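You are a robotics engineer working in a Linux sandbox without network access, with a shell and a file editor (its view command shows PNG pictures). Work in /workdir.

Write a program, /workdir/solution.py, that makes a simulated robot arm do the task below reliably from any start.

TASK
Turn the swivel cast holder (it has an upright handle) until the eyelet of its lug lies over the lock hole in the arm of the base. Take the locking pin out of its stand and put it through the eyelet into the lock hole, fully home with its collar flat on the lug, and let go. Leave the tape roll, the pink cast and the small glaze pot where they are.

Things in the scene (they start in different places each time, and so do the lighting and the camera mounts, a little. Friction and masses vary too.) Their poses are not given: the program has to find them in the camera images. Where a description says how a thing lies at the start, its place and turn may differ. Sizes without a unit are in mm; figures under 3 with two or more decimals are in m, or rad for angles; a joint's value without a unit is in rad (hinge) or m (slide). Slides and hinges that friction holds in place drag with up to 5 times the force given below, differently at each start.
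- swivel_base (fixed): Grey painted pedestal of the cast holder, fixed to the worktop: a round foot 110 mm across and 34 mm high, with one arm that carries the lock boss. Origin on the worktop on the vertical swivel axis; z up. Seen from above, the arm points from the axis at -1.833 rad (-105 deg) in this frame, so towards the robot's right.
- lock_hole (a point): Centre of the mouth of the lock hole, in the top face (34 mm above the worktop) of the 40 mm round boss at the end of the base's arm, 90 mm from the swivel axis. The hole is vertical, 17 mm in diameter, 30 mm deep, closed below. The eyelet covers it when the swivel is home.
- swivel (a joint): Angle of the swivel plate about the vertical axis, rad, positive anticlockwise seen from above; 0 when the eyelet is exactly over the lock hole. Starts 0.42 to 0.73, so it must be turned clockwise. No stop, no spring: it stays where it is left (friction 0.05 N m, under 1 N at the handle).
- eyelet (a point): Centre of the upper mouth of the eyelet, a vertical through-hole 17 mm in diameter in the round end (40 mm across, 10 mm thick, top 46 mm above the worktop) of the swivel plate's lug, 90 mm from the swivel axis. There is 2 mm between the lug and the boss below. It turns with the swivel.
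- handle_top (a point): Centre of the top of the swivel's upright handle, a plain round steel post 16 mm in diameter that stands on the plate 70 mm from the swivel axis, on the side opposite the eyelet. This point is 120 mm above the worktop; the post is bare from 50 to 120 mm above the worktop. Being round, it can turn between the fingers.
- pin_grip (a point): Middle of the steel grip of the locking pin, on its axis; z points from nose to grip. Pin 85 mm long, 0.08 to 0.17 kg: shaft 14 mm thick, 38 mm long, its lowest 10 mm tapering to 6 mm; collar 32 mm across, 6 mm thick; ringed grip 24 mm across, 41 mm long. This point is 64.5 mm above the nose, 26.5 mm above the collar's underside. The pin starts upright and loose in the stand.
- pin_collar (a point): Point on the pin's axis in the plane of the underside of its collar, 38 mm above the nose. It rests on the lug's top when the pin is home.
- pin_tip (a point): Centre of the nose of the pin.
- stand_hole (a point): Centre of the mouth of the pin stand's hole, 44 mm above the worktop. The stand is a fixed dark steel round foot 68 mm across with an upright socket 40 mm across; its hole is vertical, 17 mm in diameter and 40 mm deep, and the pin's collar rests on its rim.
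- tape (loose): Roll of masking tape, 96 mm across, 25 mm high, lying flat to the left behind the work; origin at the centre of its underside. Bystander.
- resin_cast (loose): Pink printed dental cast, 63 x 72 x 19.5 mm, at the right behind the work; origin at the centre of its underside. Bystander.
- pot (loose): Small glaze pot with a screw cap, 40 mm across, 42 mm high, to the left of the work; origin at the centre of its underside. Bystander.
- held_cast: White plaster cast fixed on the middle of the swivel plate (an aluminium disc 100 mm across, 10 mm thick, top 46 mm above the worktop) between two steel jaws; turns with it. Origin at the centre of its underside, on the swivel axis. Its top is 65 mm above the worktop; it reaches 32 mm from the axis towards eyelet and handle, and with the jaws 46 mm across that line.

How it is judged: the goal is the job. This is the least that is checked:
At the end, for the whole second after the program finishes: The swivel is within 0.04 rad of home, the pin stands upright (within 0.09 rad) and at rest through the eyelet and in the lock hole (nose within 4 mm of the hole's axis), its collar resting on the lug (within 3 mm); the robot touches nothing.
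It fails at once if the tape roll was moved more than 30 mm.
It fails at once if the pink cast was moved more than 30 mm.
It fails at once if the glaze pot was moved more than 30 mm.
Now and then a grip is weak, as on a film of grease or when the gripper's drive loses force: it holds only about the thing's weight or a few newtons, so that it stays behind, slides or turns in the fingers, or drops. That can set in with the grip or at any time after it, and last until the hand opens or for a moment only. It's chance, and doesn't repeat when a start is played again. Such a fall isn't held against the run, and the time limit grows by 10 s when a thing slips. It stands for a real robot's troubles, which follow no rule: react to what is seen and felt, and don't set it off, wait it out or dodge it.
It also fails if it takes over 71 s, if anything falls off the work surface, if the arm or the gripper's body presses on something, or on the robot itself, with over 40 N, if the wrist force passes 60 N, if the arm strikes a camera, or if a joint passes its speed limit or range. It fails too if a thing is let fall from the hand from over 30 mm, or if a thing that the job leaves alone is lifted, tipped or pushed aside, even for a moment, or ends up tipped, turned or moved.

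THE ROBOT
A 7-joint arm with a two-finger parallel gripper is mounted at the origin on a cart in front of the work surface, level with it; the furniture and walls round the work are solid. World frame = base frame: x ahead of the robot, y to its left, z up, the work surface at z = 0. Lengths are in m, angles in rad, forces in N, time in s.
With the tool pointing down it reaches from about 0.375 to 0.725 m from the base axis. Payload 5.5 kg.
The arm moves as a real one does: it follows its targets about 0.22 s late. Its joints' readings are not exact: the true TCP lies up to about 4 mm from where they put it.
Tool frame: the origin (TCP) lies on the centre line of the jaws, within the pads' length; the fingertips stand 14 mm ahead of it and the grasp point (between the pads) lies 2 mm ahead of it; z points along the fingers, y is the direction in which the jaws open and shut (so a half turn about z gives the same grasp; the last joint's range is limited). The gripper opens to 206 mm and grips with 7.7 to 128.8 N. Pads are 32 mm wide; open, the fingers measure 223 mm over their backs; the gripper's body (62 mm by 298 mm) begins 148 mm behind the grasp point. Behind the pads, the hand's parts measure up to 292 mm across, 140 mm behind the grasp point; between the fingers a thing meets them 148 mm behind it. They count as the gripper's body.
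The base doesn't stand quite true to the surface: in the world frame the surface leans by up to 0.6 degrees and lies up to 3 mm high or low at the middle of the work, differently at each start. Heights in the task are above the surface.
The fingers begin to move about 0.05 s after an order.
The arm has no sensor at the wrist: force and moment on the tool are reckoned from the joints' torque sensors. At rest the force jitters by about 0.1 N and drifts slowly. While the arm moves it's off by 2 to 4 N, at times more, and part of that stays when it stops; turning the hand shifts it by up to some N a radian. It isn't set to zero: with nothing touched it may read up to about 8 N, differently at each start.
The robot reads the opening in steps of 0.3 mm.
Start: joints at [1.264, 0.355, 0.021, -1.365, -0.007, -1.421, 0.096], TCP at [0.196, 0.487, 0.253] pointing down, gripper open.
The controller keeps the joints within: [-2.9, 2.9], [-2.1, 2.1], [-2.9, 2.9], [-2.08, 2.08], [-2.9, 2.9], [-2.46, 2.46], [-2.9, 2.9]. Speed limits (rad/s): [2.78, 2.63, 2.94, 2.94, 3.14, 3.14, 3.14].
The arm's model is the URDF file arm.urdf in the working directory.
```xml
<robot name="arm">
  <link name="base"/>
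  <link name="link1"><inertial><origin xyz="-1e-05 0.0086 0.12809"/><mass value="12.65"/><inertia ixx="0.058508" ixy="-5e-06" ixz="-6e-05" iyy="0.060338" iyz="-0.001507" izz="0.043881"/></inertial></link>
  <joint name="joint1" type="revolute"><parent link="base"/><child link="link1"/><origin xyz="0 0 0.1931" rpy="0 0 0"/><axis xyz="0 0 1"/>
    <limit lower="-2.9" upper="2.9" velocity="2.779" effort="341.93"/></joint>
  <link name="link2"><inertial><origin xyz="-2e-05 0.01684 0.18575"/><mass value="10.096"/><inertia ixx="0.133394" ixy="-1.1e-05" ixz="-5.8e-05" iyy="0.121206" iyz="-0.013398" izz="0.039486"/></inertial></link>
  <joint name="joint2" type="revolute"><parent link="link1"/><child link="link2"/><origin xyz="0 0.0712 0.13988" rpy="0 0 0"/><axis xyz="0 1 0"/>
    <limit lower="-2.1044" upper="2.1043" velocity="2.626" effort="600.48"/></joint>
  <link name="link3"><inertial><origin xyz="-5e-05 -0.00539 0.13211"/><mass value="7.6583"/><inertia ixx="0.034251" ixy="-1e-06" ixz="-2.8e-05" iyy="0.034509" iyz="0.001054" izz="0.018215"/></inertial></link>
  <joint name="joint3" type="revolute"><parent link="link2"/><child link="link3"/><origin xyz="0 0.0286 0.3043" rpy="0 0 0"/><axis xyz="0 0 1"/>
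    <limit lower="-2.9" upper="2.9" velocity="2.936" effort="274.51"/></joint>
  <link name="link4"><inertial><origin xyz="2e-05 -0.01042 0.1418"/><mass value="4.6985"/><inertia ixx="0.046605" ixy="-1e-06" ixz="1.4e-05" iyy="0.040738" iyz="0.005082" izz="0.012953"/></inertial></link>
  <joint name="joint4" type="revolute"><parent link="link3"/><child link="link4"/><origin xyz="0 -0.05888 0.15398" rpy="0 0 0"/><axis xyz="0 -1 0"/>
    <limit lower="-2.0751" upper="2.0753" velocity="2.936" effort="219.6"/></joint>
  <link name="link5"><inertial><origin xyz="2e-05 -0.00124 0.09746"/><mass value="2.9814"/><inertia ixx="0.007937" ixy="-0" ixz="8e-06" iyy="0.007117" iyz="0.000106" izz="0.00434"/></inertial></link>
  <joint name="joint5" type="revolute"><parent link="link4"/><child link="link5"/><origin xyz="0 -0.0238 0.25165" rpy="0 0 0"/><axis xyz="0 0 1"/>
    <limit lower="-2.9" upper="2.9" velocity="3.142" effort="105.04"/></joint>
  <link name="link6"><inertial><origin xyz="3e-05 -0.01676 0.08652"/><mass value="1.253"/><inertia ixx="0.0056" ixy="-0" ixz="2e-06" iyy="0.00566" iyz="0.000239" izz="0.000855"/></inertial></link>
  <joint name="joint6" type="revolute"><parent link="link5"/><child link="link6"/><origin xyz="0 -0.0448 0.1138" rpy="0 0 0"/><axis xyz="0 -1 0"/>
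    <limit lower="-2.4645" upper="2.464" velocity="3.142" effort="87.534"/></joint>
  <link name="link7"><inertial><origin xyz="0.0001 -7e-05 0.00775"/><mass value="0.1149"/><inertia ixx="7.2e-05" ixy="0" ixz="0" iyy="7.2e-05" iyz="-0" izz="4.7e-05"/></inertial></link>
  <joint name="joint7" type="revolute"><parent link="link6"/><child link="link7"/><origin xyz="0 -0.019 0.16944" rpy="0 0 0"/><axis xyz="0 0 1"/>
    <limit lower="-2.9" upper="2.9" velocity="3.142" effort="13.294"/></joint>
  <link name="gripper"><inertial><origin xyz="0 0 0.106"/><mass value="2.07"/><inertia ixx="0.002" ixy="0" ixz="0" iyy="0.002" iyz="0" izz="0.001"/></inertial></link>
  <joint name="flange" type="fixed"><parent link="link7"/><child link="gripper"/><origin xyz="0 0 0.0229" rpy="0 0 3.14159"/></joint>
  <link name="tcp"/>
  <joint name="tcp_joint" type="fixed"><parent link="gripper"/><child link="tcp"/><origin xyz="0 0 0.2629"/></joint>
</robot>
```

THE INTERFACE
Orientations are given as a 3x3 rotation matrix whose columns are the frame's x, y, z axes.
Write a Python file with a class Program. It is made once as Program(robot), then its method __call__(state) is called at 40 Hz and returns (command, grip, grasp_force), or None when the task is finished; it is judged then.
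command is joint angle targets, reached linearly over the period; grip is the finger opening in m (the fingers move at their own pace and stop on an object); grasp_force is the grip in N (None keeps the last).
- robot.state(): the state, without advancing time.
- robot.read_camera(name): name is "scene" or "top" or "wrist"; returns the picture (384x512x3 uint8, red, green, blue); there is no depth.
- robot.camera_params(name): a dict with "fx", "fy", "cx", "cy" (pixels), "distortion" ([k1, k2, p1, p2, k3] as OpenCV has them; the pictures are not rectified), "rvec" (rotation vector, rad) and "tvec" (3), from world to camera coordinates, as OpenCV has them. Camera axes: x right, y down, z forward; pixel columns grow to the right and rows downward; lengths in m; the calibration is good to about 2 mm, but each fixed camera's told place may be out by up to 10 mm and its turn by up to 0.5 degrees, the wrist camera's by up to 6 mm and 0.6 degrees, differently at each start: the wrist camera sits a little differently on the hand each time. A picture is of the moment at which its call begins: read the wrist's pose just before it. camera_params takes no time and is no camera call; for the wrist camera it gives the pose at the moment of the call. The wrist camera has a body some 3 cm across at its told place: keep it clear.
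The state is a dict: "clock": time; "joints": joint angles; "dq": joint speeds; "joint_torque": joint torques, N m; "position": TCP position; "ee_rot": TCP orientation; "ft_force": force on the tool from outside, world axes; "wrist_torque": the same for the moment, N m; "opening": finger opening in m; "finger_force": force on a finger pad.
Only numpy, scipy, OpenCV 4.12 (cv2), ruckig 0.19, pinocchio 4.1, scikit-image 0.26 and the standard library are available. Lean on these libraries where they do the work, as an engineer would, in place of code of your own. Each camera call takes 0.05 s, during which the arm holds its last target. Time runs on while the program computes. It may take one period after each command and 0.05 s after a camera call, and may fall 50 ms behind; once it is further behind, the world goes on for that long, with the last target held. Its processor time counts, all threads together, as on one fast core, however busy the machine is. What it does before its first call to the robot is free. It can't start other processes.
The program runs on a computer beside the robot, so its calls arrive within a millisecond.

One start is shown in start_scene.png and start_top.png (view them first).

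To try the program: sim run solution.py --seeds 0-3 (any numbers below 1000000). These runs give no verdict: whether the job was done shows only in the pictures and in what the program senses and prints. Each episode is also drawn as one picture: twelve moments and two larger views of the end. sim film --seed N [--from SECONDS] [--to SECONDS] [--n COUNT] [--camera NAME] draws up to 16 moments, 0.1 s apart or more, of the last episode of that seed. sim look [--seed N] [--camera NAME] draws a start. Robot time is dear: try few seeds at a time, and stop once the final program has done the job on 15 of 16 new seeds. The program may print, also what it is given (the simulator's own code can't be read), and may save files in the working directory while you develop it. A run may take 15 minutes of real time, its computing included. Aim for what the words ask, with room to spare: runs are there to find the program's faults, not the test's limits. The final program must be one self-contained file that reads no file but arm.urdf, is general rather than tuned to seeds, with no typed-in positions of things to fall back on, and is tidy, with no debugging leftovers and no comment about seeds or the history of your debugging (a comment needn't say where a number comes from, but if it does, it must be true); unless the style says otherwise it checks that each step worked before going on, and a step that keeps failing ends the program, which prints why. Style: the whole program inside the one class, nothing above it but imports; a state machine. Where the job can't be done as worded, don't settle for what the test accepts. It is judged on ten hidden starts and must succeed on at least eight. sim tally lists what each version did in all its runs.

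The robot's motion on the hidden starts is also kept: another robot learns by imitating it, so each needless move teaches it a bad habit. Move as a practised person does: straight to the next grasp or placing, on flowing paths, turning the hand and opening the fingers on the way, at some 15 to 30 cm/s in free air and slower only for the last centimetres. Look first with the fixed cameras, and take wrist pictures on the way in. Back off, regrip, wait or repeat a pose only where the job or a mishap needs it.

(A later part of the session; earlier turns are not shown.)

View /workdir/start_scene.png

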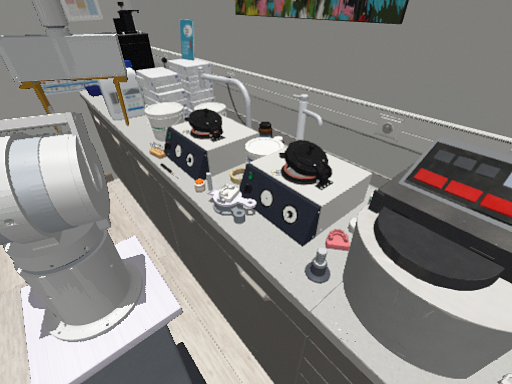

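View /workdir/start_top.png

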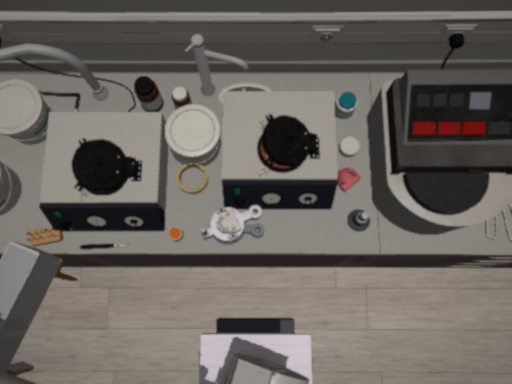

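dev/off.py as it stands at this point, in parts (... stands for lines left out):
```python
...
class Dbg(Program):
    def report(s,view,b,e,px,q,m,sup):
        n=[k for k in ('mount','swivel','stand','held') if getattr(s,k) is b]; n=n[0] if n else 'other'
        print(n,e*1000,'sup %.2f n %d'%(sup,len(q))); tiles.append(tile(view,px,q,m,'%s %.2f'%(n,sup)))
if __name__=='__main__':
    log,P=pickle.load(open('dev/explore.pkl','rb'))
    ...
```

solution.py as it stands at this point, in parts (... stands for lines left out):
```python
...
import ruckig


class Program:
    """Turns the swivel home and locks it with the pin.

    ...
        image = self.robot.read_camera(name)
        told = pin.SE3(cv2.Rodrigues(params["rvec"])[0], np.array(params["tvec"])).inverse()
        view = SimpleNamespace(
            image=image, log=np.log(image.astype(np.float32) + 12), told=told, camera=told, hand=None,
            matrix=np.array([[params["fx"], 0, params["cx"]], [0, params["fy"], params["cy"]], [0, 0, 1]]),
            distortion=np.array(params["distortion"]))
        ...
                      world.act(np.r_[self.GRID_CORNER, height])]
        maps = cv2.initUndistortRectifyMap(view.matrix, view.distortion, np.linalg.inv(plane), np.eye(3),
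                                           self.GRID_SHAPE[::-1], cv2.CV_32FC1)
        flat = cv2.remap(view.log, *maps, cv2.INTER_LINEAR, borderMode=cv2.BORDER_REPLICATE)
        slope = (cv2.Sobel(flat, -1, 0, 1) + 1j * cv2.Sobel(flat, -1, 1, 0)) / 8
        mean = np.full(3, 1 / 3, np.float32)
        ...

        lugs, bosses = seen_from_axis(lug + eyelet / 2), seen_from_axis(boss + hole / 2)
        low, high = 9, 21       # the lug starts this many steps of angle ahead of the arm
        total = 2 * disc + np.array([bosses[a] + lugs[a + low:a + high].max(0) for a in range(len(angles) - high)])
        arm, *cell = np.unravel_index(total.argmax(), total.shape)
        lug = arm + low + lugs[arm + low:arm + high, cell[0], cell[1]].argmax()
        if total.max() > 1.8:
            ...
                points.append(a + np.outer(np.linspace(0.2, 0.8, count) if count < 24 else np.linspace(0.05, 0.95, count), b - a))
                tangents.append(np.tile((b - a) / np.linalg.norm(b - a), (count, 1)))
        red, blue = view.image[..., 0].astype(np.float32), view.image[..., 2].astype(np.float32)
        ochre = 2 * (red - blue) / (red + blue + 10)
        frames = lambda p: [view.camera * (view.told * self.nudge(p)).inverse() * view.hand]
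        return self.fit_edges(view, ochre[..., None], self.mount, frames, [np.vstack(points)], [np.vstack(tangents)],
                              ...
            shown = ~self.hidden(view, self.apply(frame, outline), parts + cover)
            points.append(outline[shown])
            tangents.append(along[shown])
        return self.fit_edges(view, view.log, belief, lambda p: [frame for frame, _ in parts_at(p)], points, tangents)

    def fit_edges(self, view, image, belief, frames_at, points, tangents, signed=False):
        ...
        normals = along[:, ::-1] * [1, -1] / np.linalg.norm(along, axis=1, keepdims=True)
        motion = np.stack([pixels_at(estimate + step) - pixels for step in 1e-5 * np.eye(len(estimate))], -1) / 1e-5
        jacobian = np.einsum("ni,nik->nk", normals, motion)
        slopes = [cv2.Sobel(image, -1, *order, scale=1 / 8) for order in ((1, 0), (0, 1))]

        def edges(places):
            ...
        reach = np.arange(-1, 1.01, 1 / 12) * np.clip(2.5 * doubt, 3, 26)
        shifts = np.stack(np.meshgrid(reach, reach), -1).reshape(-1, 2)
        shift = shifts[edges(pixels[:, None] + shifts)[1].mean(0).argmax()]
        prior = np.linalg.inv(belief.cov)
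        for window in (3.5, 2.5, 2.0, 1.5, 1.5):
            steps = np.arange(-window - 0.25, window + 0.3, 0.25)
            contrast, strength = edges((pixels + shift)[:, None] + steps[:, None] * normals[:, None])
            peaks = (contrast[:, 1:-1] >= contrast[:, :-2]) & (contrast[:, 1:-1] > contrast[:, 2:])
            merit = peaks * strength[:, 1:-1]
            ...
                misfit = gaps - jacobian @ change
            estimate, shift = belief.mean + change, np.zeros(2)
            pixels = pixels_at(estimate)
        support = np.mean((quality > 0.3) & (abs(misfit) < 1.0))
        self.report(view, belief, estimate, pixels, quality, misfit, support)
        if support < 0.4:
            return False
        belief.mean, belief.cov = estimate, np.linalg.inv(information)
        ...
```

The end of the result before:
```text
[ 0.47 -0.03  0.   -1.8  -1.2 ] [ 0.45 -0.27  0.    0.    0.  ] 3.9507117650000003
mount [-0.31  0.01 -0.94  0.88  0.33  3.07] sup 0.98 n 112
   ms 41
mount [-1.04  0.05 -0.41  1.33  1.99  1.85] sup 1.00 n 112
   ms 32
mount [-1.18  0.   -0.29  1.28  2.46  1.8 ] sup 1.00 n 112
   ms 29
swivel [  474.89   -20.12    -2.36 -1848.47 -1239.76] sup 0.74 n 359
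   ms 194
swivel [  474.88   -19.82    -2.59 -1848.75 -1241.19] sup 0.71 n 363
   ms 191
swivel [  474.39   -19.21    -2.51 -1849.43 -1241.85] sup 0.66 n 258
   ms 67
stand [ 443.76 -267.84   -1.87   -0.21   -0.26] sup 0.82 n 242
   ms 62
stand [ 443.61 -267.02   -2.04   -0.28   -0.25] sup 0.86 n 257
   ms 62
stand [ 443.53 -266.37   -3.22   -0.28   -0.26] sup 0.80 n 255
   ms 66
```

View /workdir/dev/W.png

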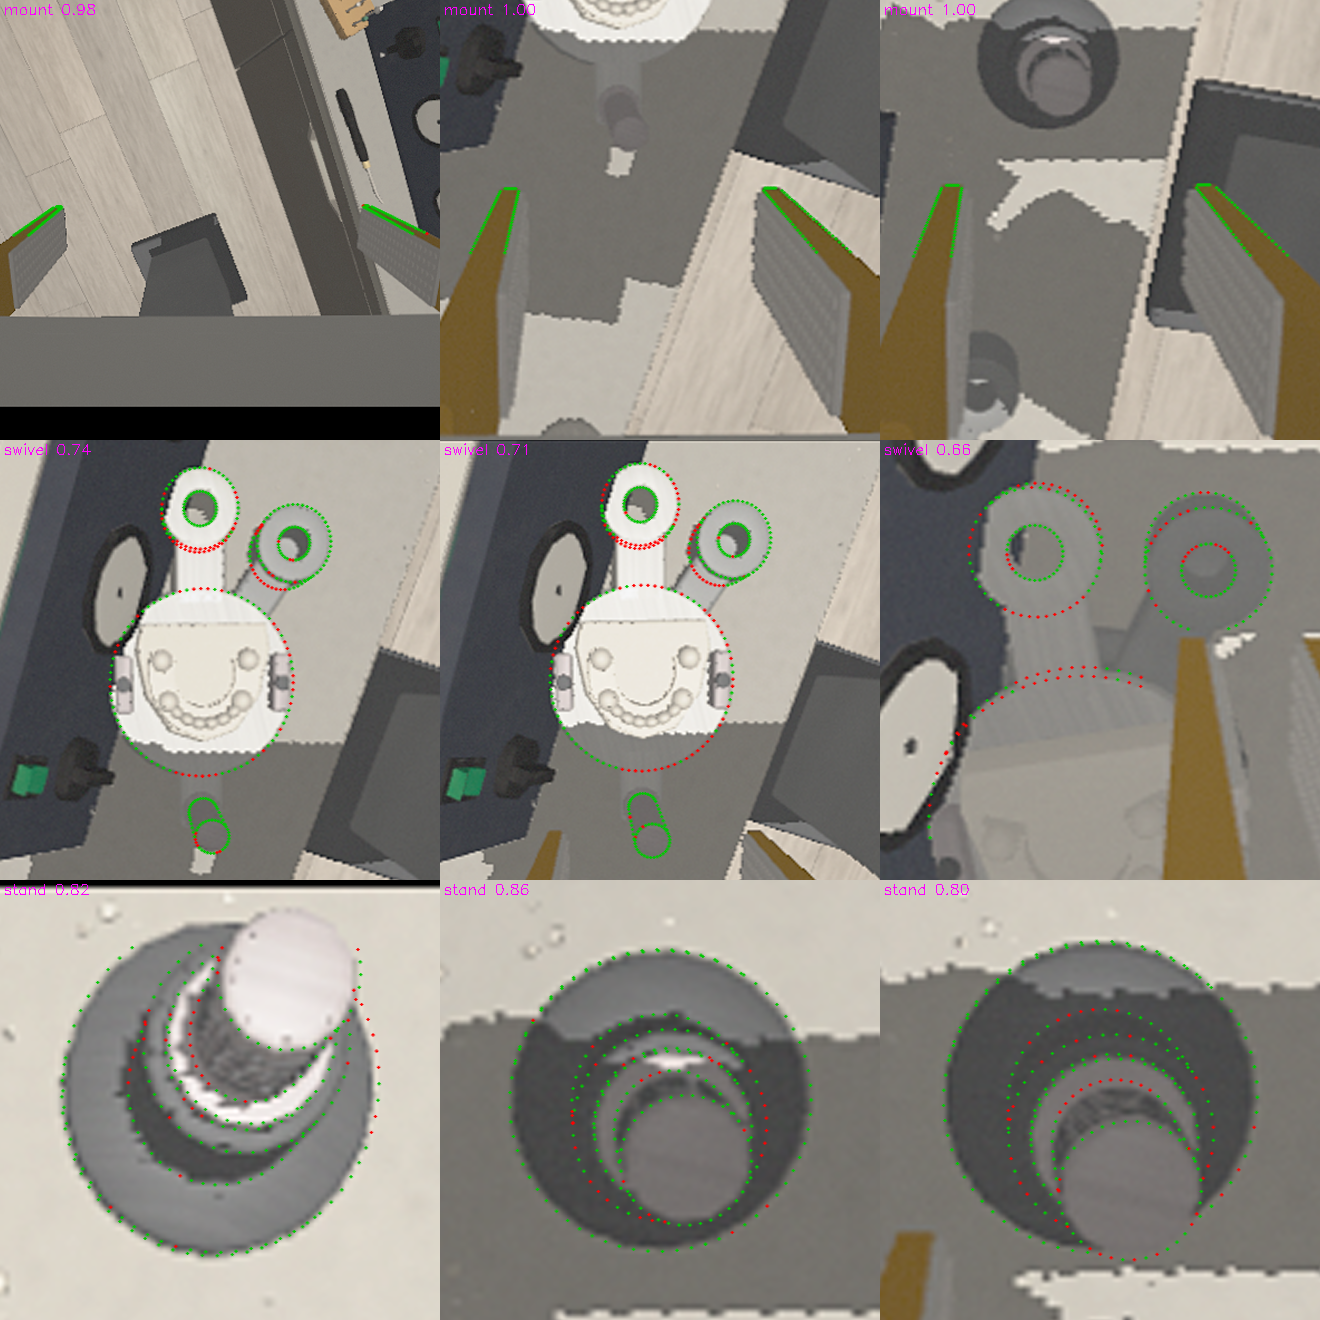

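```bash
cd /workdir; python - <<'E'
s=open('solution.py').read()
a=s.index("        slopes = [cv2.Sobel(image"); b=s.index("        prior = np.linalg.inv(belief.cov)")
s=s[:a]+'''        du, dv = (cv2.Sobel(image, cv2.CV_32F, *order, scale=1 / 8) for order in ((1, 0), (0, 1)))
        average = np.full(image.shape[2], 1 / image.shape[2], np.float32)
        level = cv2.blur(cv2.cvtColor(view.image, cv2.COLOR_RGB2GRAY), (7, 7))

        def edges(places, normals):
            """Contrast and strength (0 to 1) of the edges along the outline at places[point, candidate]."""
            places, normals = places.astype(np.float32), normals.astype(np.float32)
            u, v = (np.atleast_3d(cv2.remap(slope, places, None, cv2.INTER_LINEAR)) for slope in (du, dv))
            across = u * normals[:, 0, None, None] + v * normals[:, 1, None, None]
            power = np.square(np.maximum(across, 0) if signed else across) @ average
            aligned = power / ((u * u + v * v) @ average + 1e-6)
            contrast = np.sqrt(power)
            faint = 0.015 * (cv2.remap(level, places, None, cv2.INTER_NEAREST) + np.float32(12))
            return contrast, aligned ** 2 * contrast / (contrast + faint)

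        doubt = np.sqrt(np.einsum("ik,kl,il->i", motion.mean(0), belief.cov, motion.mean(0)).max())
        reach = np.arange(-1, 1.01, 1 / np.ceil(min(2 * doubt, 15))) * min(2.5 * doubt, 24)
        shifts = np.stack(np.meshgrid(reach, reach), -1).reshape(-1, 2)
        few = slice(None, None, max(len(pixels) // 90, 1))
        shift = shifts[edges(pixels[few, None] + shifts, normals[few])[1].mean(0).argmax()]
'''+s[b:]
s=s.replace("edges((pixels + shift)[:, None] + steps[:, None] * normals[:, None])","edges((pixels + shift)[:, None] + steps[:, None] * normals[:, None], normals)")
s=s.replace("image=image, log=np.log(image.astype(np.float32) + 12), told","image=image, told")
s=s.replace("view, view.log, belief","view, view.image, belief")
s=s.replace("flat = cv2.remap(view.log, *maps, cv2.INTER_LINEAR, borderMode=cv2.BORDER_REPLICATE)","flat = cv2.remap(view.image.astype(np.float32), *maps, cv2.INTER_LINEAR, borderMode=cv2.BORDER_REPLICATE)\n        flat = np.log(flat + 12)")
s=s.replace("ochre = 2 * (red - blue)","ochre = 150 * (red - blue)")
s=s.replace('''        total = 2 * disc + np.array([bosses[a] + lugs[a + low:a + high].max(0) for a in range(len(angles) - high)])
''','''        total = np.array([2 * disc + bosses[a] + lugs[a + low:a + high].max(0) for a in range(len(angles) - high)])
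''')
open('solution.py','w').write(s)
E
export OMP_NUM_THREADS=1 OPENBLAS_NUM_THREADS=1; python dev/off.py
cat > dev/mk.py <<'E'
"""Builds dev/run.py: the solution plus logging."""
import sys
s=open('solution.py').read().replace('class Program:','class Base:').replace('Program.','Base.')
if 'self.report(' not in s:
    k="        support = np.mean("; i=s.index('\n',s.index(k))+1
    s=s[:i]+"        self.report(view, belief, estimate, pixels, quality, misfit, support)\n"+s[i:]
s+='''

import pickle, time, os
class Program(Base):
    def __init__(self, robot):
        self.L=dict(ticks=[],fits=[],pics=[]); self.last=None
        super().__init__(robot)
    def picture(self,name):
        v=super().picture(name); v.idx=len(self.L['pics'])
        self.L['pics'].append((name,self.now,dict(fx=v.matrix[0,0],fy=v.matrix[1,1],cx=v.matrix[0,2],cy=v.matrix[1,2],distortion=v.distortion,rvec=pin.log3(v.told.inverse().rotation),tvec=v.told.inverse().translation.copy()),v.image)); return v
    def report(self,view,b,e,px,q,m,sup):
        n=[k for k in ('mount','swivel','stand','held','loose') if getattr(self,k,None) is b]; n=n[0] if n else 'other'
        self.L['fits'].append((n,view.idx,self.running.__name__,e.copy(),px,q,m,sup))
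    def __call__(self,st):
        self.now=st
        self.hook()
        r=super().__call__(st)
        if r is not None:
            r=self.tamper(r)
            self.L['ticks'].append((st,self.running.__name__,self.commanded(),r[1],r[2]))
        if r is None or len(self.L['ticks'])%400==0:
            if not self.last: self.last='dev/logs/%03d.pkl'%len(os.listdir('dev/logs'))
            pickle.dump(self.L,open(self.last,'wb'))
            if r is None: print('log',self.last)
        return r
    def hook(self): pass
    def tamper(self,r): return r
'''
for f in sys.argv[1:]: s+=open(f).read()
open('dev/run.py','w').write(s)
E
cat > dev/show.py <<'E'
import sys,pickle,numpy as np
from types import SimpleNamespace as N
sys.path.insert(0,'dev')
from off import tile,sheet
np.set_printoptions(precision=1,suppress=True,linewidth=200)
L=pickle.load(open('dev/logs/%03d.pkl'%int(sys.argv[1]),'rb')); tiles=[]
for n,i,state,e,px,q,m,sup in L['fits']:
    t=L['pics'][i][1]['clock']; print('%.2f'%t,state,n,e*1000,'sup %.2f n %d'%(sup,len(q)),'tcp',L['pics'][i][1]['position']*1000)
    if n!='mount': tiles.append(tile(N(image=L['pics'][i][3]),px,q,m,'%.1f %s %.2f'%(t,n,sup),360))
sheet(tiles,'dev/W.png',5)
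if len(sys.argv)>2:
    a,b,k=map(float,sys.argv[2:5])
    for st,name,c,o,f in L['ticks'][::int(k)]:
        if a<=st['clock']<=b: print('%.2f'%st['clock'],name,c*1000,(st['position']-c[:3])*1000,'F',st['ft_force'],'o %.1f ff %.1f'%(st['opening']*1000,st['finger_force']))
E
mkdir -p dev/logs; python dev/mk.py; sim run dev/run.py --seeds 3; python dev/show.py 0 0 99 4
```

View /workdir/dev/W.png

```text
[ 0.47 -0.03  0.   -1.8  -1.2 ] [ 0.45 -0.27  0.    0.    0.  ] 2.0042976670000003
mount [-0.29  0.01 -0.97  0.88  0.33  3.2 ] sup 0.98 n 112
   ms 30
mount [-1.04  0.07 -0.44  1.38  1.98  1.9 ] sup 1.00 n 112
   ms 24
mount [-1.17  0.02 -0.3   1.31  2.42  1.83] sup 1.00 n 112
   ms 25
swivel [  474.98   -20.13    -2.43 -1849.67 -1240.63] sup 0.72 n 359
   ms 58
swivel [  474.87   -19.86    -2.63 -1849.57 -1241.79] sup 0.69 n 363
   ms 34
swivel [  474.42   -19.18    -2.51 -1850.1  -1242.21] sup 0.66 n 258
   ms 31
stand [ 443.84 -267.72   -1.4    -0.27   -0.26] sup 0.79 n 242
   ms 39
stand [ 443.69 -267.04   -1.78   -0.34   -0.25] sup 0.84 n 257
   ms 34
stand [ 443.55 -266.42   -2.93   -0.34   -0.21] sup 0.80 n 255
   ms 33
seed 3: ran (15.55 s, 0.28 s of it while the program computed)
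  peaks (forces smoothed over 0.04 s; joint_speed as a share of its limit): {'wrist_N': 27.39, 'joint_speed': 0.26}
  printed:
    log dev/logs/000.pkl
seed 3 drawn, picture: /workdir/pics/film_8_3.png
1 run
0.00 survey mount [-0.3 -0.  -0.9  0.8  0.3  3.2] sup 0.98 n 112 tcp [195.4 486.9 252.1]
1.82 reach_handle mount [-1.  -0.  -0.4  0.9  1.6  1.7] sup 1.00 n 112 tcp [330.9 250.  230.2]
2.77 reach_handle swivel [  474.9   -19.8    -2.8 -1852.7 -1238.5] sup 0.72 n 362 tcp [442.7  49.1 208. ]
3.12 reach_handle swivel [  474.8   -19.5    -3.2 -1852.1 -1239.1] sup 0.70 n 365 tcp [450.8  40.8 176.6]
5.05 turn_swivel swivel [  474.3   -19.5    -3.3 -1851.7 -1854.5] sup 0.57 n 280 tcp [493.6  47.4 103.5]
6.12 reach_pin swivel [  474.3   -19.4    -3.4 -1851.2 -1857.6] sup 0.62 n 320 tcp [493.   15.  161.6]
6.95 reach_pin stand [ 442.8 -266.7   -6.6   -0.6   -0.1] sup 0.79 n 252 tcp [ 459.3 -196.6  162. ]
7.25 reach_pin stand [ 442.9 -265.8   -6.9   -0.5   -0.2] sup 0.86 n 257 tcp [ 450.  -258.   161.1]
7.58 reach_pin stand [ 442.8 -265.4   -7.5   -0.4   -0.2] sup 0.82 n 261 tcp [ 446.7 -270.7  136.6]
8.50 reach_pin held [-0.9  0.1 28.3 21.9] sup 0.73 n 64 tcp [ 443.1 -266.2   65.6]
9.07 lift_pin held [-0.5  0.1 28.  24.1] sup 0.67 n 63 tcp [ 440.6 -263.2   84.4]
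9.88 carry_pin held [-0.1  0.1 28.2 23.8] sup 0.84 n 63 tcp [ 443.2 -180.3  125.7]
9.88 carry_pin swivel [  473.7   -17.8    -2.8 -1851.4 -1859.3] sup 0.72 n 171 tcp [ 443.2 -180.3  125.7]
10.22 carry_pin held [ 0.1  0.  28.  23. ] sup 0.81 n 63 tcp [ 446.9 -115.4  127.5]
10.22 carry_pin swivel [  473.8   -17.7    -2.8 -1852.1 -1859.5] sup 0.56 n 205 tcp [ 446.9 -115.4  127.5]
12.75 insert_pin held [ 0.1 -0.  26.2 31.7] sup 0.67 n 63 tcp [ 447.9 -103.6   66.9]
0.00 survey [ 195.4  486.9  252.1 1189.     0. ] [0. 0. 0.] F [1.1 0.9 1.9] o 205.7 ff 0.0
0.47 reach_handle [ 195.9  486.   252.  1184.9    0. ] [-0.4  1.3  0.4] F [1.4 0.5 1.6] o 203.6 ff 0.0
0.57 reach_handle [ 199.3  480.1  251.4 1156.4    0. ] [-3.8  7.2  1. ] F [1.4 0.4 1.8] o 183.9 ff 0.0
0.68 reach_handle [ 207.1  466.4  250.1 1091.     0. ] [-11.4  20.6   2.5] F [0.7 1.2 1.3] o 159.1 ff 0.0
0.78 reach_handle [218.9 445.6 248.  991.3   0. ] [-20.8  37.9   4.3] F [-0.2  3.5 -0.1] o 133.7 ff 0.0
0.88 reach_handle [232.6 421.6 245.7 876.2   0. ] [-28.4  49.7   5. ] F [-0.3  1.7 -1.1] o 107.9 ff 0.0
0.97 reach_handle [246.4 397.3 243.3 760.    0. ] [-31.5  54.8   5.4] F [-0.2  2.5 -0.2] o 82.2 ff 0.0
1.07 reach_handle [260.2 373.1 240.9 643.9   0. ] [-32.5  56.9   5.8] F [-0.6  1.9  0.1] o 71.5 ff 0.0
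1.18 reach_handle [274.  348.8 238.5 527.8   0. ] [-32.7  57.5   6.1] F [-0.4  0.4 -0.6] o 70.3 ff 0.0
1.27 reach_handle [287.8 324.6 236.1 411.7   0. ] [-32.7  57.8   6.2] F [-0.1  2.1  0.1] o 70.0 ff 0.0
1.38 reach_handle [301.6 300.3 233.7 295.6   0. ] [-32.8  58.    6.3] F [2.1 1.1 0.5] o 70.0 ff 0.0
1.48 reach_handle [315.4 276.1 231.3 179.5   0. ] [-32.8  58.1   6.3] F [-0.6 -0.6 -1. ] o 70.0 ff 0.0
1.57 reach_handle [329.2 251.8 228.9  63.4   0. ] [-32.8  58.2   6.3] F [-1.1  1.2  0.6] o 70.0 ff 0.0
1.68 reach_handle [343.  227.6 226.5 -52.8   0. ] [-32.9  58.3   6.2] F [-0.8  0.8  0.2] o 70.0 ff 0.0
1.77 reach_handle [ 356.8  203.3  224.1 -168.9    0. ] [-32.9  58.6   6.6] F [ 0.6 -1.5 -0.2] o 70.0 ff 0.0
1.93 reach_handle [ 370.6  179.1  221.7 -285.     0. ] [-25.9  47.3   7.6] F [ 1.1 -1.7  0.4] o 70.0 ff 0.0
2.02 reach_handle [ 384.4  154.9  219.3 -401.1    0. ] [-28.4  51.2   8.3] F [ 0.7 -0.5 -0.9] o 70.0 ff 0.0
2.12 reach_handle [ 398.2  130.6  216.9 -517.2    0. ] [-33.   55.8   7.4] F [-0.7 -0.9 -0.2] o 70.0 ff 0.0
2.23 reach_handle [ 412.   106.4  214.5 -633.3    0. ] [-35.8  57.4   6.4] F [-0.4  1.9 -0. ] o 70.0 ff 0.0
2.33 reach_handle [ 425.7   82.3  212.2 -748.6    0. ] [-36.   57.9   6.5] F [ 0.  -1.2 -0.7] o 70.0 ff 0.0
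2.42 reach_handle [ 437.7   61.3  210.1 -849.2    0. ] [-33.9  55.2   6.5] F [ 0.4 -1.6 -1. ] o 70.0 ff 0.0
2.52 reach_handle [ 445.6   47.4  208.3 -915.8    0. ] [-27.8  45.5   6. ] F [-0.6 -2.   1.2] o 70.0 ff 0.0
2.62 reach_handle [ 449.1   41.2  202.8 -945.4    0. ] [-18.3  30.1   9.4] F [-1.5 -2.   0.4] o 70.0 ff 0.0
2.73 reach_handle [ 449.6   40.2  192.  -950.     0. ] [-9.5 14.5 18. ] F [ 1.4 -3.7  0.2] o 70.0 ff 0.0
2.88 reach_handle [ 449.7   40.3  179.6 -950.3    0. ] [-1.3  3.6 22.2] F [ 0.6 -4.3  3.2] o 70.0 ff 0.0
2.98 reach_handle [ 449.9   40.9  162.7 -954.2    0. ] [ 0.7  1.6 31.3] F [ 0.8 -2.4  1.2] o 70.0 ff 0.0
3.08 reach_handle [ 450.4   42.3  141.7 -962.8    0. ] [ 0.4 -0.8 41.8] F [ 0.4 -1.8  2.6] o 70.0 ff 0.0
3.23 reach_handle [ 451.    44.   125.3 -972.8    0. ] [-0.4 -3.4 34.6] F [ 0.9 -4.7  1.2] o 70.0 ff 0.0
3.33 reach_handle [ 451.5   45.5  113.3 -982.3    0. ] [-2.6 -4.3 30.9] F [-2.2 -3.9  0.9] o 54.1 ff 0.0
3.42 reach_handle [ 451.9   46.5  106.1 -988.1    0. ] [-2.1 -3.9 25.1] F [-1.1 -3.5  1.6] o 37.7 ff 0.0
3.52 reach_handle [ 452.    46.6  104.8 -989.1    0. ] [-1.4 -2.4 14.7] F [ 0.7 -3.6  1.5] o 35.3 ff 0.0
3.62 reach_handle [ 452.    46.6  104.8 -989.1    0. ] [-1.4 -1.1  6. ] F [-1.  -3.3 -0.7] o 35.0 ff 0.0
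3.73 reach_handle [ 452.    46.6  104.8 -989.1    0. ] [-0.9 -0.5  2.2] F [-1.9 -2.8 -0.1] o 35.0 ff 0.0
3.83 reach_handle [ 452.    46.6  104.8 -989.1    0. ] [ 0.3 -0.3  1.4] F [-1.7 -2.5  0.7] o 35.0 ff 0.0
3.92 reach_handle [ 452.    46.6  104.8 -989.1    0. ] [ 0.8 -0.2  1.2] F [-2.  -2.4  0.5] o 24.5 ff 0.0
4.03 reach_handle [ 452.    46.6  104.8 -989.1    0. ] [ 0.8 -0.2  1.1] F [-1.9 -1.2 10.3] o 15.8 ff 15.3
4.12 turn_swivel [  452.9    47.    104.8 -1003.4     0. ] [-0.1 -0.5  1.1] F [-2.4 -1.8 11.2] o 15.8 ff 15.0
4.22 turn_swivel [  458.2    48.5   104.8 -1081.2     0. ] [-5.4 -1.9  1. ] F [-3.2 -2.9 19.4] o 15.8 ff 15.0
4.33 turn_swivel [  465.     49.8   104.8 -1181.1     0. ] [-12.   -2.9   0. ] F [ -3.2 -10.5  27. ] o 15.8 ff 15.0
4.42 turn_swivel [  472.     50.4   104.8 -1281.1     0. ] [-14.7  -2.1  -1. ] F [-5.7 -4.9 28.3] o 15.8 ff 15.0
4.53 turn_swivel [  479.     50.3   104.8 -1381.1     0. ] [-15.7  -1.   -1. ] F [-6.7  0.6 27.2] o 15.8 ff 15.0
4.62 turn_swivel [  485.9    49.6   104.8 -1481.1     0. ] [-15.7   0.4  -1.1] F [-6.1  4.2 26.3] o 15.8 ff 15.0
4.72 turn_swivel [  492.1    48.3   104.8 -1571.7     0. ] [-14.8   1.7  -1.2] F [-6.3  0.4 27.1] o 15.8 ff 15.0
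4.83 turn_swivel [  494.2    47.7   104.8 -1601.7     0. ] [-10.1   1.6  -1.1] F [-7.7 -2.5 26.4] o 15.8 ff 15.0
4.92 turn_swivel [  494.2    47.7   104.8 -1602.1     0. ] [-4.4  0.6 -1.2] F [-7.3 -8.7 23.1] o 15.8 ff 15.0
5.03 turn_swivel [  494.2    47.7   104.8 -1602.1     0. ] [-1.  -0.2 -1.3] F [-6.9 -9.3 24.9] o 15.8 ff 15.0
5.17 turn_swivel [  494.2    47.7   104.8 -1602.1     0. ] [ 0.1 -0.2 -1.5] F [-1.6 -3.1 -2.7] o 17.6 ff 0.0
5.28 turn_swivel [  494.2    47.7   105.8 -1602.1     0. ] [-0.2  1.4 -3.2] F [-1.  -1.8 -1.2] o 37.4 ff 0.0
5.38 turn_swivel [  494.2    47.7   112.7 -1602.1     0. ] [-1.   1.6 -9.8] F [-0.5 -2.4 -1.3] o 56.5 ff 0.0
5.47 turn_swivel [  494.2    47.7   126.9 -1602.1     0. ] [ -1.    1.1 -22.3] F [ 0.2 -2.4 -1.4] o 59.5 ff 0.0
5.58 reach_pin [  494.2    47.7   143.  -1602.      0. ] [ -1.9   0.7 -34.2] F [ 0.5 -0.9 -3.3] o 59.8 ff 0.0
5.67 reach_pin [  493.9    45.8   155.2 -1599.8     0. ] [ -1.5   0.6 -34.9] F [-0.1 -3.1 -1.5] o 63.1 ff 0.0
5.78 reach_pin [  492.6    36.8   159.4 -1589.1     0. ] [  2.    9.2 -23. ] F [-0.1 -3.1 -0.9] o 64.9 ff 0.0
5.88 reach_pin [  490.     19.    159.6 -1567.9     0. ] [ 6.5 26.3 -9.2] F [-0.8 -2.4 -1.9] o 64.9 ff 0.0
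5.97 reach_pin [  486.3    -6.2   159.3 -1537.7     0. ] [ 9.3 47.1 -2.1] F [-1.2  1.  -1.9] o 64.9 ff 0.0
6.08 reach_pin [  482.3   -33.9   159.1 -1504.7     0. ] [12.4 60.   1.5] F [0.9 2.2 0.3] o 64.9 ff 0.0
6.22 reach_pin [  478.3   -61.6   158.9 -1471.7     0. ] [ 8.8 51.2  3.4] F [-1.5 -3.1  0.4] o 64.9 ff 0.0
6.33 reach_pin [  474.2   -89.3   158.6 -1438.6     0. ] [ 7.8 57.1  3.4] F [-0.9 -0.2  0.3] o 64.9 ff 0.0
6.42 reach_pin [  470.2  -117.    158.4 -1405.5     0. ] [ 9.  63.1  3.5] F [-0.3 -1.4  1.1] o 64.9 ff 0.0
6.53 reach_pin [  466.1  -144.7   158.1 -1372.5     0. ] [ 9.7 65.8  3.6] F [-0.9  0.2  0.5] o 64.9 ff 0.0
6.62 reach_pin [  462.1  -172.4   157.9 -1339.4     0. ] [ 9.2 66.5  3.3] F [0.5 0.8 1.4] o 64.9 ff 0.0
6.72 reach_pin [  458.1  -200.1   157.6 -1306.4     0. ] [ 6.9 66.9  2.1] F [-0.5 -0.6 -0.6] o 64.9 ff 0.0
6.83 reach_pin [  454.1  -227.5   157.4 -1273.7     0. ] [ 7.2 66.6  2.5] F [-1.9 -2.  -1.4] o 64.9 ff 0.0
6.92 reach_pin [  450.7  -250.7   157.2 -1246.      0. ] [ 9.2 61.2  4.5] F [-1.1 -1.3 -0.6] o 64.9 ff 0.0
7.08 reach_pin [  448.4  -265.5   156.1 -1228.2     0. ] [ 6.5 36.4  6.3] F [-1.2 -4.1  1.2] o 64.9 ff 0.0
7.17 reach_pin [  446.8  -270.8   149.5 -1220.9     0. ] [ 5.  23.2 12.4] F [ 0.1 -2.3  0.3] o 64.9 ff 0.0
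7.33 reach_pin [  445.4  -270.2   138.1 -1220.      0. ] [ 2.   5.8 20.5] F [-1.9 -2.4  0.7] o 64.9 ff 0.0
7.42 reach_pin [  444.1  -268.7   123.  -1220.      0. ] [ 3.2 -1.2 30.2] F [-1.2 -2.5  1.2] o 64.9 ff 0.0
7.53 reach_pin [  442.9  -267.2   102.7 -1220.      0. ] [ 4.3 -4.6 41. ] F [ 0.3 -3.9  3.1] o 64.9 ff 0.0
7.67 reach_pin [  442.4  -266.2    85.5 -1220.      0. ] [ 1.8 -2.  34.1] F [ 1.3 -2.4  3.1] o 64.9 ff 0.0
7.78 reach_pin [  442.4  -265.7    73.1 -1220.      0. ] [-1.  -0.2 31.2] F [-1.6 -2.1 -0.2] o 49.3 ff 0.0
7.88 reach_pin [  442.5  -265.6    65.9 -1220.      0. ] [-0.9  0.2 25.5] F [ 0.  -3.   1.3] o 41.3 ff 0.0
7.97 reach_pin [  442.5  -265.6    64.5 -1220.      0. ] [-0.4  0.7 14.7] F [ 0.3 -2.4  0.5] o 40.1 ff 0.0
8.07 reach_pin [  442.5  -265.6    64.5 -1220.      0. ] [-0.8  1.   5.9] F [-0.7 -3.1  0.8] o 40.1 ff 0.0
8.18 reach_pin [  442.5  -265.6    64.5 -1220.      0. ] [-0.8  0.5  2. ] F [-0.8 -3.7  0.2] o 40.1 ff 0.0
8.28 reach_pin [  442.5  -265.6    64.5 -1220.      0. ] [ 0.1 -0.4  1.4] F [-1.  -2.9  0.7] o 40.1 ff 0.0
8.38 reach_pin [  442.5  -265.6    64.5 -1220.      0. ] [ 0.6 -0.6  1.2] F [-1.  -3.3  0.4] o 29.6 ff 0.0
8.47 reach_pin [  442.5  -265.6    64.5 -1220.      0. ] [ 0.6 -0.6  1.1] F [-1.4 -2.4 12. ] o 23.3 ff 40.0
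8.62 lift_pin [  442.5  -265.6    65.5 -1220.      0. ] [ 0.6 -0.6  0. ] F [-1.5 -2.8  0.5] o 23.3 ff 40.0
8.72 lift_pin [  442.5  -265.6    72.4 -1220.      0. ] [ 0.5 -0.6 -6.9] F [-0.6 -3.2  4. ] o 23.3 ff 40.0
8.82 lift_pin [  442.5  -265.6    85.8 -1220.      0. ] [  0.5  -0.6 -20.3] F [-0.7 -3.2  3.7] o 23.3 ff 40.0
8.93 lift_pin [  442.5  -265.6   100.8 -1220.      0. ] [ -1.8   2.4 -34. ] F [ 0.4 -3.8 -4.7] o 23.3 ff 40.0
9.03 lift_pin [  442.5  -265.6   114.3 -1220.      0. ] [ -2.5   3.8 -37.9] F [ 0.9 -1.1 -5.5] o 23.3 ff 40.0
9.18 carry_pin [  442.5  -265.2   121.4 -1218.4    -0.1] [  0.3  -1.2 -19.9] F [-1.  -3.2 -1.9] o 23.3 ff 40.0
9.28 carry_pin [  442.7  -260.2   122.7 -1199.3    -0.8] [ 1.9 -7.1 -9.1] F [-1.2 -4.1 -1.6] o 23.3 ff 40.0
9.38 carry_pin [  443.2  -246.8   123.  -1147.1    -2.8] [  0.8 -18.8  -4. ] F [-1.4 -3.9 -3.4] o 23.3 ff 40.0
9.47 carry_pin [  444.1  -224.5   123.6 -1061.     -6.2] [  0.7 -37.3  -1.7] F [-0.3 -6.2 -2.2] o 23.3 ff 40.0
9.57 carry_pin [ 445.3 -197.2  124.3 -955.1  -10.3] [ -2.5 -53.6  -0.6] F [ 0.1 -6.  -2.3] o 23.3 ff 40.0
9.68 carry_pin [ 446.4 -169.3  125.  -846.7  -14.5] [ -5.4 -63.6  -0.5] F [-0.8 -5.9 -1.6] o 23.3 ff 40.0
9.78 carry_pin [ 447.5 -142.4  125.7 -742.5  -18.5] [ -5.9 -65.5  -0.7] F [-0.4 -4.4 -2.2] o 23.3 ff 40.0
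9.88 carry_pin [ 448.4 -121.5  126.2 -661.7  -21.7] [ -5.2 -58.8  -0.4] F [ 0.6 -4.8 -0.3] o 23.3 ff 40.0
10.03 carry_pin [ 448.9 -109.5  126.5 -615.3  -23.5] [ -4.2 -32.9   0.3] F [ 1.  -0.8 -2.1] o 23.3 ff 40.0
10.12 carry_pin [ 449.  -105.8  126.6 -600.8  -24. ] [ -3.6 -20.5   0.7] F [ 0.7 -3.1 -0.7] o 23.3 ff 40.0
10.22 insert_pin [ 449.  -105.6  126.6 -600.   -24.1] [-2.1 -9.8  0.9] F [ 0.4 -4.5 -1.8] o 23.3 ff 40.0
10.38 insert_pin [ 449.  -105.5  124.7 -600.   -24. ] [-0.7 -2.5  2.2] F [-0.5 -4.  -2.5] o 23.3 ff 40.0
10.47 insert_pin [ 448.9 -105.3  119.9 -600.   -23.9] [-0.1 -2.3  6.6] F [-1.7 -4.4 -2. ] o 23.3 ff 40.0
10.57 insert_pin [ 448.8 -105.1  114.9 -600.   -23.8] [ 0.7 -2.5 10.6] F [-1.5 -2.9 -1.1] o 23.3 ff 40.0
10.68 insert_pin [ 448.7 -105.   109.9 -600.   -23.7] [ 1.2 -2.6 13.3] F [-0.6 -3.1 -1. ] o 23.3 ff 40.0
10.78 insert_pin [ 448.6 -104.8  104.9 -600.   -23.6] [ 0.8 -2.3 14. ] F [ 0.6 -3.5  0.1] o 23.3 ff 40.0
10.88 insert_pin [ 448.5 -104.6   99.9 -600.   -23.5] [ 0.5 -0.8 13. ] F [ 0.9 -3.2  1.1] o 23.3 ff 40.0
10.97 insert_pin [ 448.3 -104.4   94.9 -600.   -23.4] [ 0.4  0.3 12.1] F [ 0.6 -1.9 -0.4] o 23.3 ff 40.0
11.07 insert_pin [ 448.2 -104.2   89.9 -600.   -23.3] [ 0.5  0.9 11.8] F [ 0.9 -2.5 -0.1] o 23.3 ff 40.0
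11.18 insert_pin [ 448.1 -104.    85.  -600.   -23.2] [ 0.4  0.6 11.7] F [ 0.8 -2.5  0.3] o 23.3 ff 40.0
11.28 insert_pin [ 448.  -103.8   80.  -600.   -23.1] [ 0.4  0.  11.8] F [ 0.4 -2.5 -0.9] o 23.3 ff 40.0
11.38 insert_pin [ 447.9 -103.6   75.7 -600.   -23. ] [ 0.4 -0.3 11. ] F [ 0.5 -2.3 -0.2] o 23.3 ff 40.0
11.47 insert_pin [ 447.9 -103.6   74.3 -600.   -23. ] [ 0.2 -0.2  7.5] F [-0.3 -2.3 -1.8] o 23.3 ff 40.0
11.57 insert_pin [ 447.9 -103.6   73.5 -600.   -23. ] [-0.3 -0.1  4.1] F [-0.4 -1.9 -1. ] o 23.3 ff 40.0
11.68 insert_pin [ 447.9 -103.6   72.7 -600.   -23. ] [-0.5 -0.1  2.5] F [-0.2 -2.4 -0.7] o 23.3 ff 40.0
11.78 insert_pin [ 447.9 -103.6   71.9 -600.   -23. ] [-0.  -0.1  2.3] F [-0.6 -2.6 -0.4] o 23.3 ff 40.0
11.88 insert_pin [ 447.9 -103.6   71.1 -600.   -23. ] [ 0.4 -0.1  2.3] F [-0.4 -2.6 -0.7] o 23.3 ff 40.0
11.97 insert_pin [ 447.9 -103.6   70.3 -600.   -23. ] [ 0.3 -0.   2.2] F [ 0.2 -2.3 -0.7] o 23.3 ff 40.0
12.07 insert_pin [ 447.9 -103.6   69.5 -600.   -23. ] [0.2 0.  2.1] F [ 0.  -2.6 -0.9] o 23.3 ff 40.0
12.18 insert_pin [ 447.9 -103.6   68.7 -600.   -23. ] [0.1 0.  2. ] F [ 0.7 -2.1 -0.7] o 23.3 ff 40.0
12.28 insert_pin [ 447.9 -103.6   67.9 -600.   -23. ] [0.  0.  1.9] F [ 0.7 -2.3 -0.7] o 23.3 ff 40.0
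12.38 insert_pin [ 447.9 -103.6   67.1 -600.   -23. ] [ 0.2 -0.1  2.1] F [-0.1 -2.7  4.7] o 23.3 ff 40.0
12.47 insert_pin [ 447.9 -103.6   66.3 -600.   -23. ] [ 0.3 -0.2  2.1] F [-0.3 -2.9  4.4] o 23.3 ff 40.0
12.57 insert_pin [ 447.9 -103.6   67.8 -600.   -23. ] [ 0.2 -0.1 -0.2] F [ 0.6 -1.8  4.3] o 23.3 ff 40.0
12.68 insert_pin [ 447.9 -103.6   67.8 -600.   -23. ] [ 0.  -0.  -0.9] F [ 1.1 -2.4  3.3] o 23.3 ff 40.0
12.82 release_pin [ 447.9 -103.6   67.8 -600.   -23. ] [ 0.  -0.  -0.9] F [ 0.7 -2.4  3.1] o 23.3 ff 40.0
12.93 release_pin [ 447.9 -103.6   67.8 -600.   -23. ] [-0.  -0.  -0.9] F [ 0.3 -2.3  0.1] o 33.5 ff 0.0
13.03 release_pin [ 447.9 -103.6   67.9 -600.   -23. ] [ 0. -0. -1.] F [ 0.5 -2.4  0.1] o 47.8 ff 0.0
13.12 release_pin [ 447.9 -103.6   71.1 -600.   -23. ] [ 0.  -0.  -4.3] F [ 0.4 -2.4  0. ] o 49.6 ff 0.0
13.22 release_pin [ 447.9 -103.6   82.3 -600.   -23. ] [ -0.    0.  -15.5] F [ 1.1 -2.8  0.2] o 49.9 ff 0.0
13.32 release_pin [ 447.9 -103.6  100.1 -600.   -23. ] [ -3.1   1.6 -32.3] F [ 0.6 -1.7 -3.3] o 49.9 ff 0.0
13.43 release_pin [ 447.9 -103.6  118.7 -600.   -23. ] [ -4.4   2.  -42.4] F [-0.2 -2.5 -3.2] o 49.9 ff 0.0
13.53 release_pin [ 447.9 -103.6  132.2 -600.   -23. ] [ -2.    0.8 -39.4] F [ 1.2 -1.4 -2.4] o 49.9 ff 0.0
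13.62 release_pin [ 447.9 -103.6  137.3 -600.   -23. ] [  0.3   0.6 -26.7] F [ 1.5 -1.9 -1.1] o 49.9 ff 0.0
13.72 release_pin [ 447.9 -103.6  137.8 -600.   -23. ] [  1.9   0.6 -13. ] F [ 0.1 -2.9 -1.3] o 49.9 ff 0.0
13.82 release_pin [ 447.9 -103.6  137.8 -600.   -23. ] [ 2.   0.4 -5. ] F [ 0.7 -2.5  1.1] o 49.9 ff 0.0
13.93 release_pin [ 447.9 -103.6  137.8 -600.   -23. ] [ 0.5  0.3 -2.4] F [ 1.2 -1.9 -0.2] o 49.9 ff 0.0
14.03 release_pin [ 447.9 -103.6  137.8 -600.   -23. ] [-0.9  0.3 -2.1] F [ 1.3 -1.7 -0.4] o 49.9 ff 0.0
14.12 release_pin [ 447.9 -103.6  137.8 -600.   -23. ] [-1.1  0.2 -1.7] F [ 1.1 -1.3 -1. ] o 49.9 ff 0.0
```

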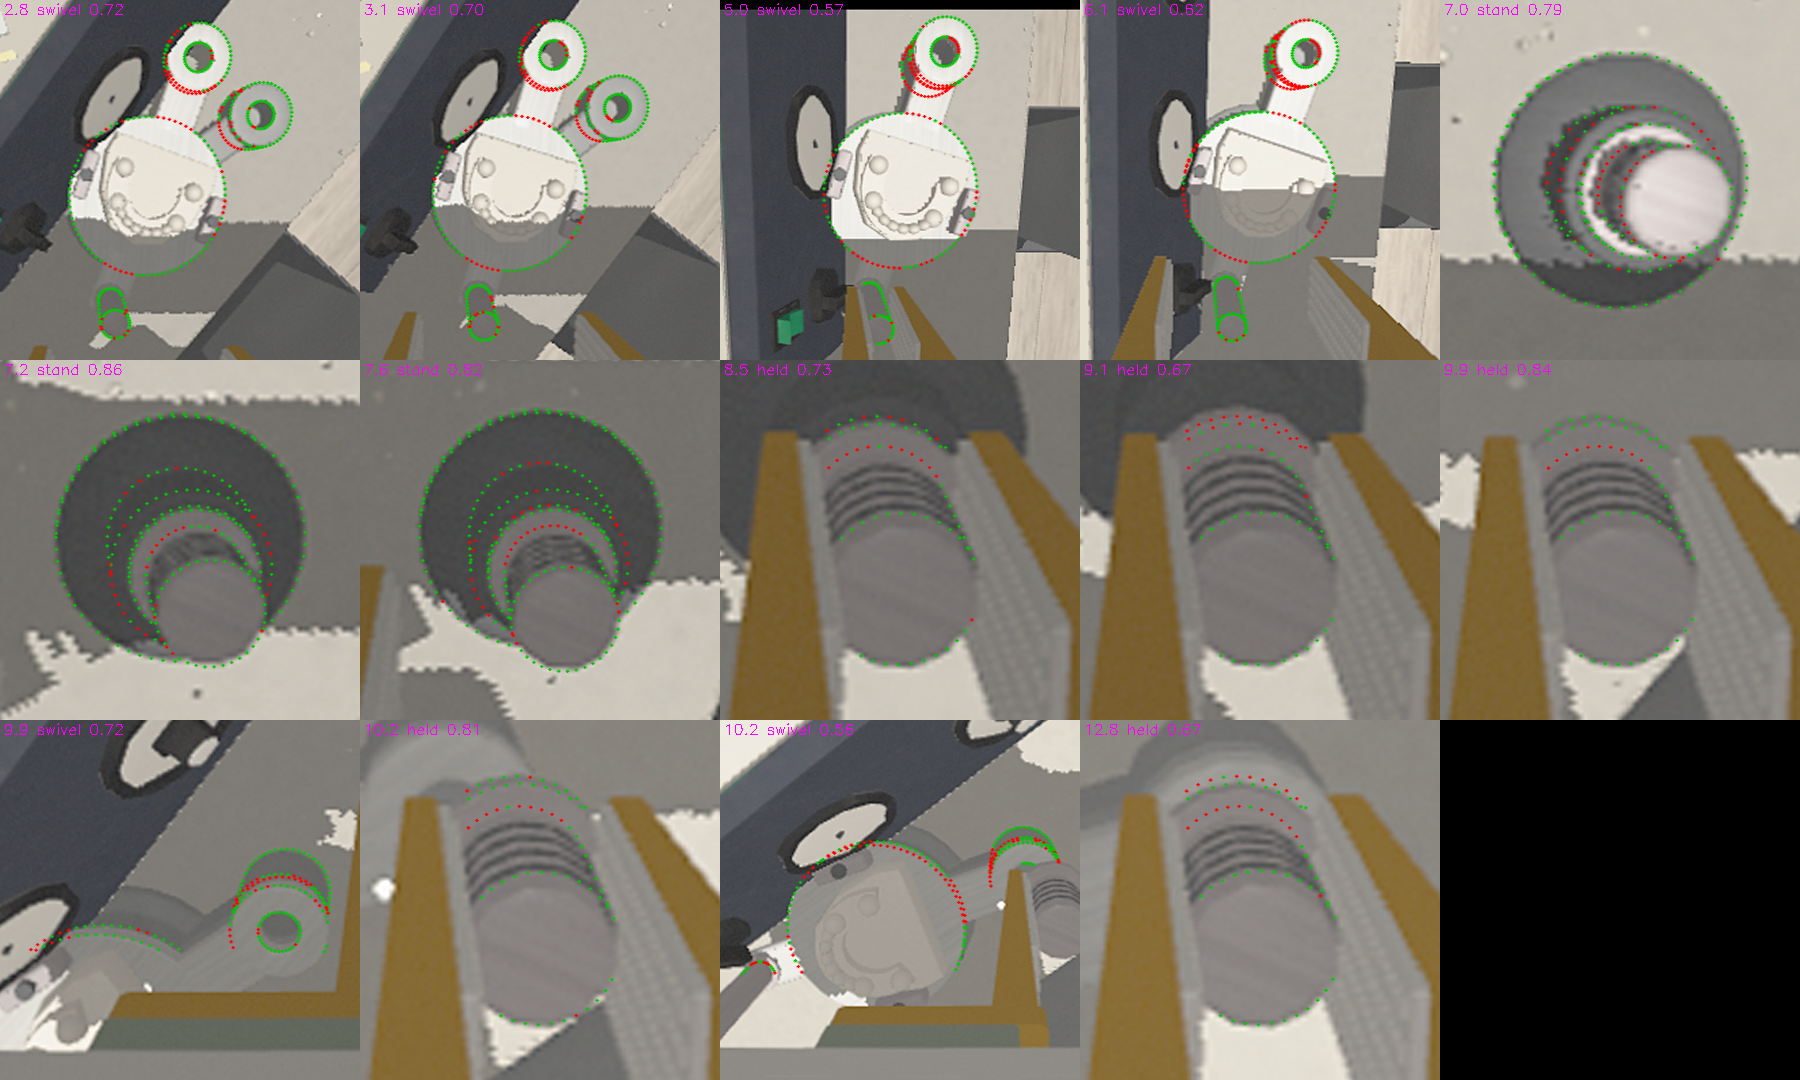

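View /workdir/pics/film_8_3.png

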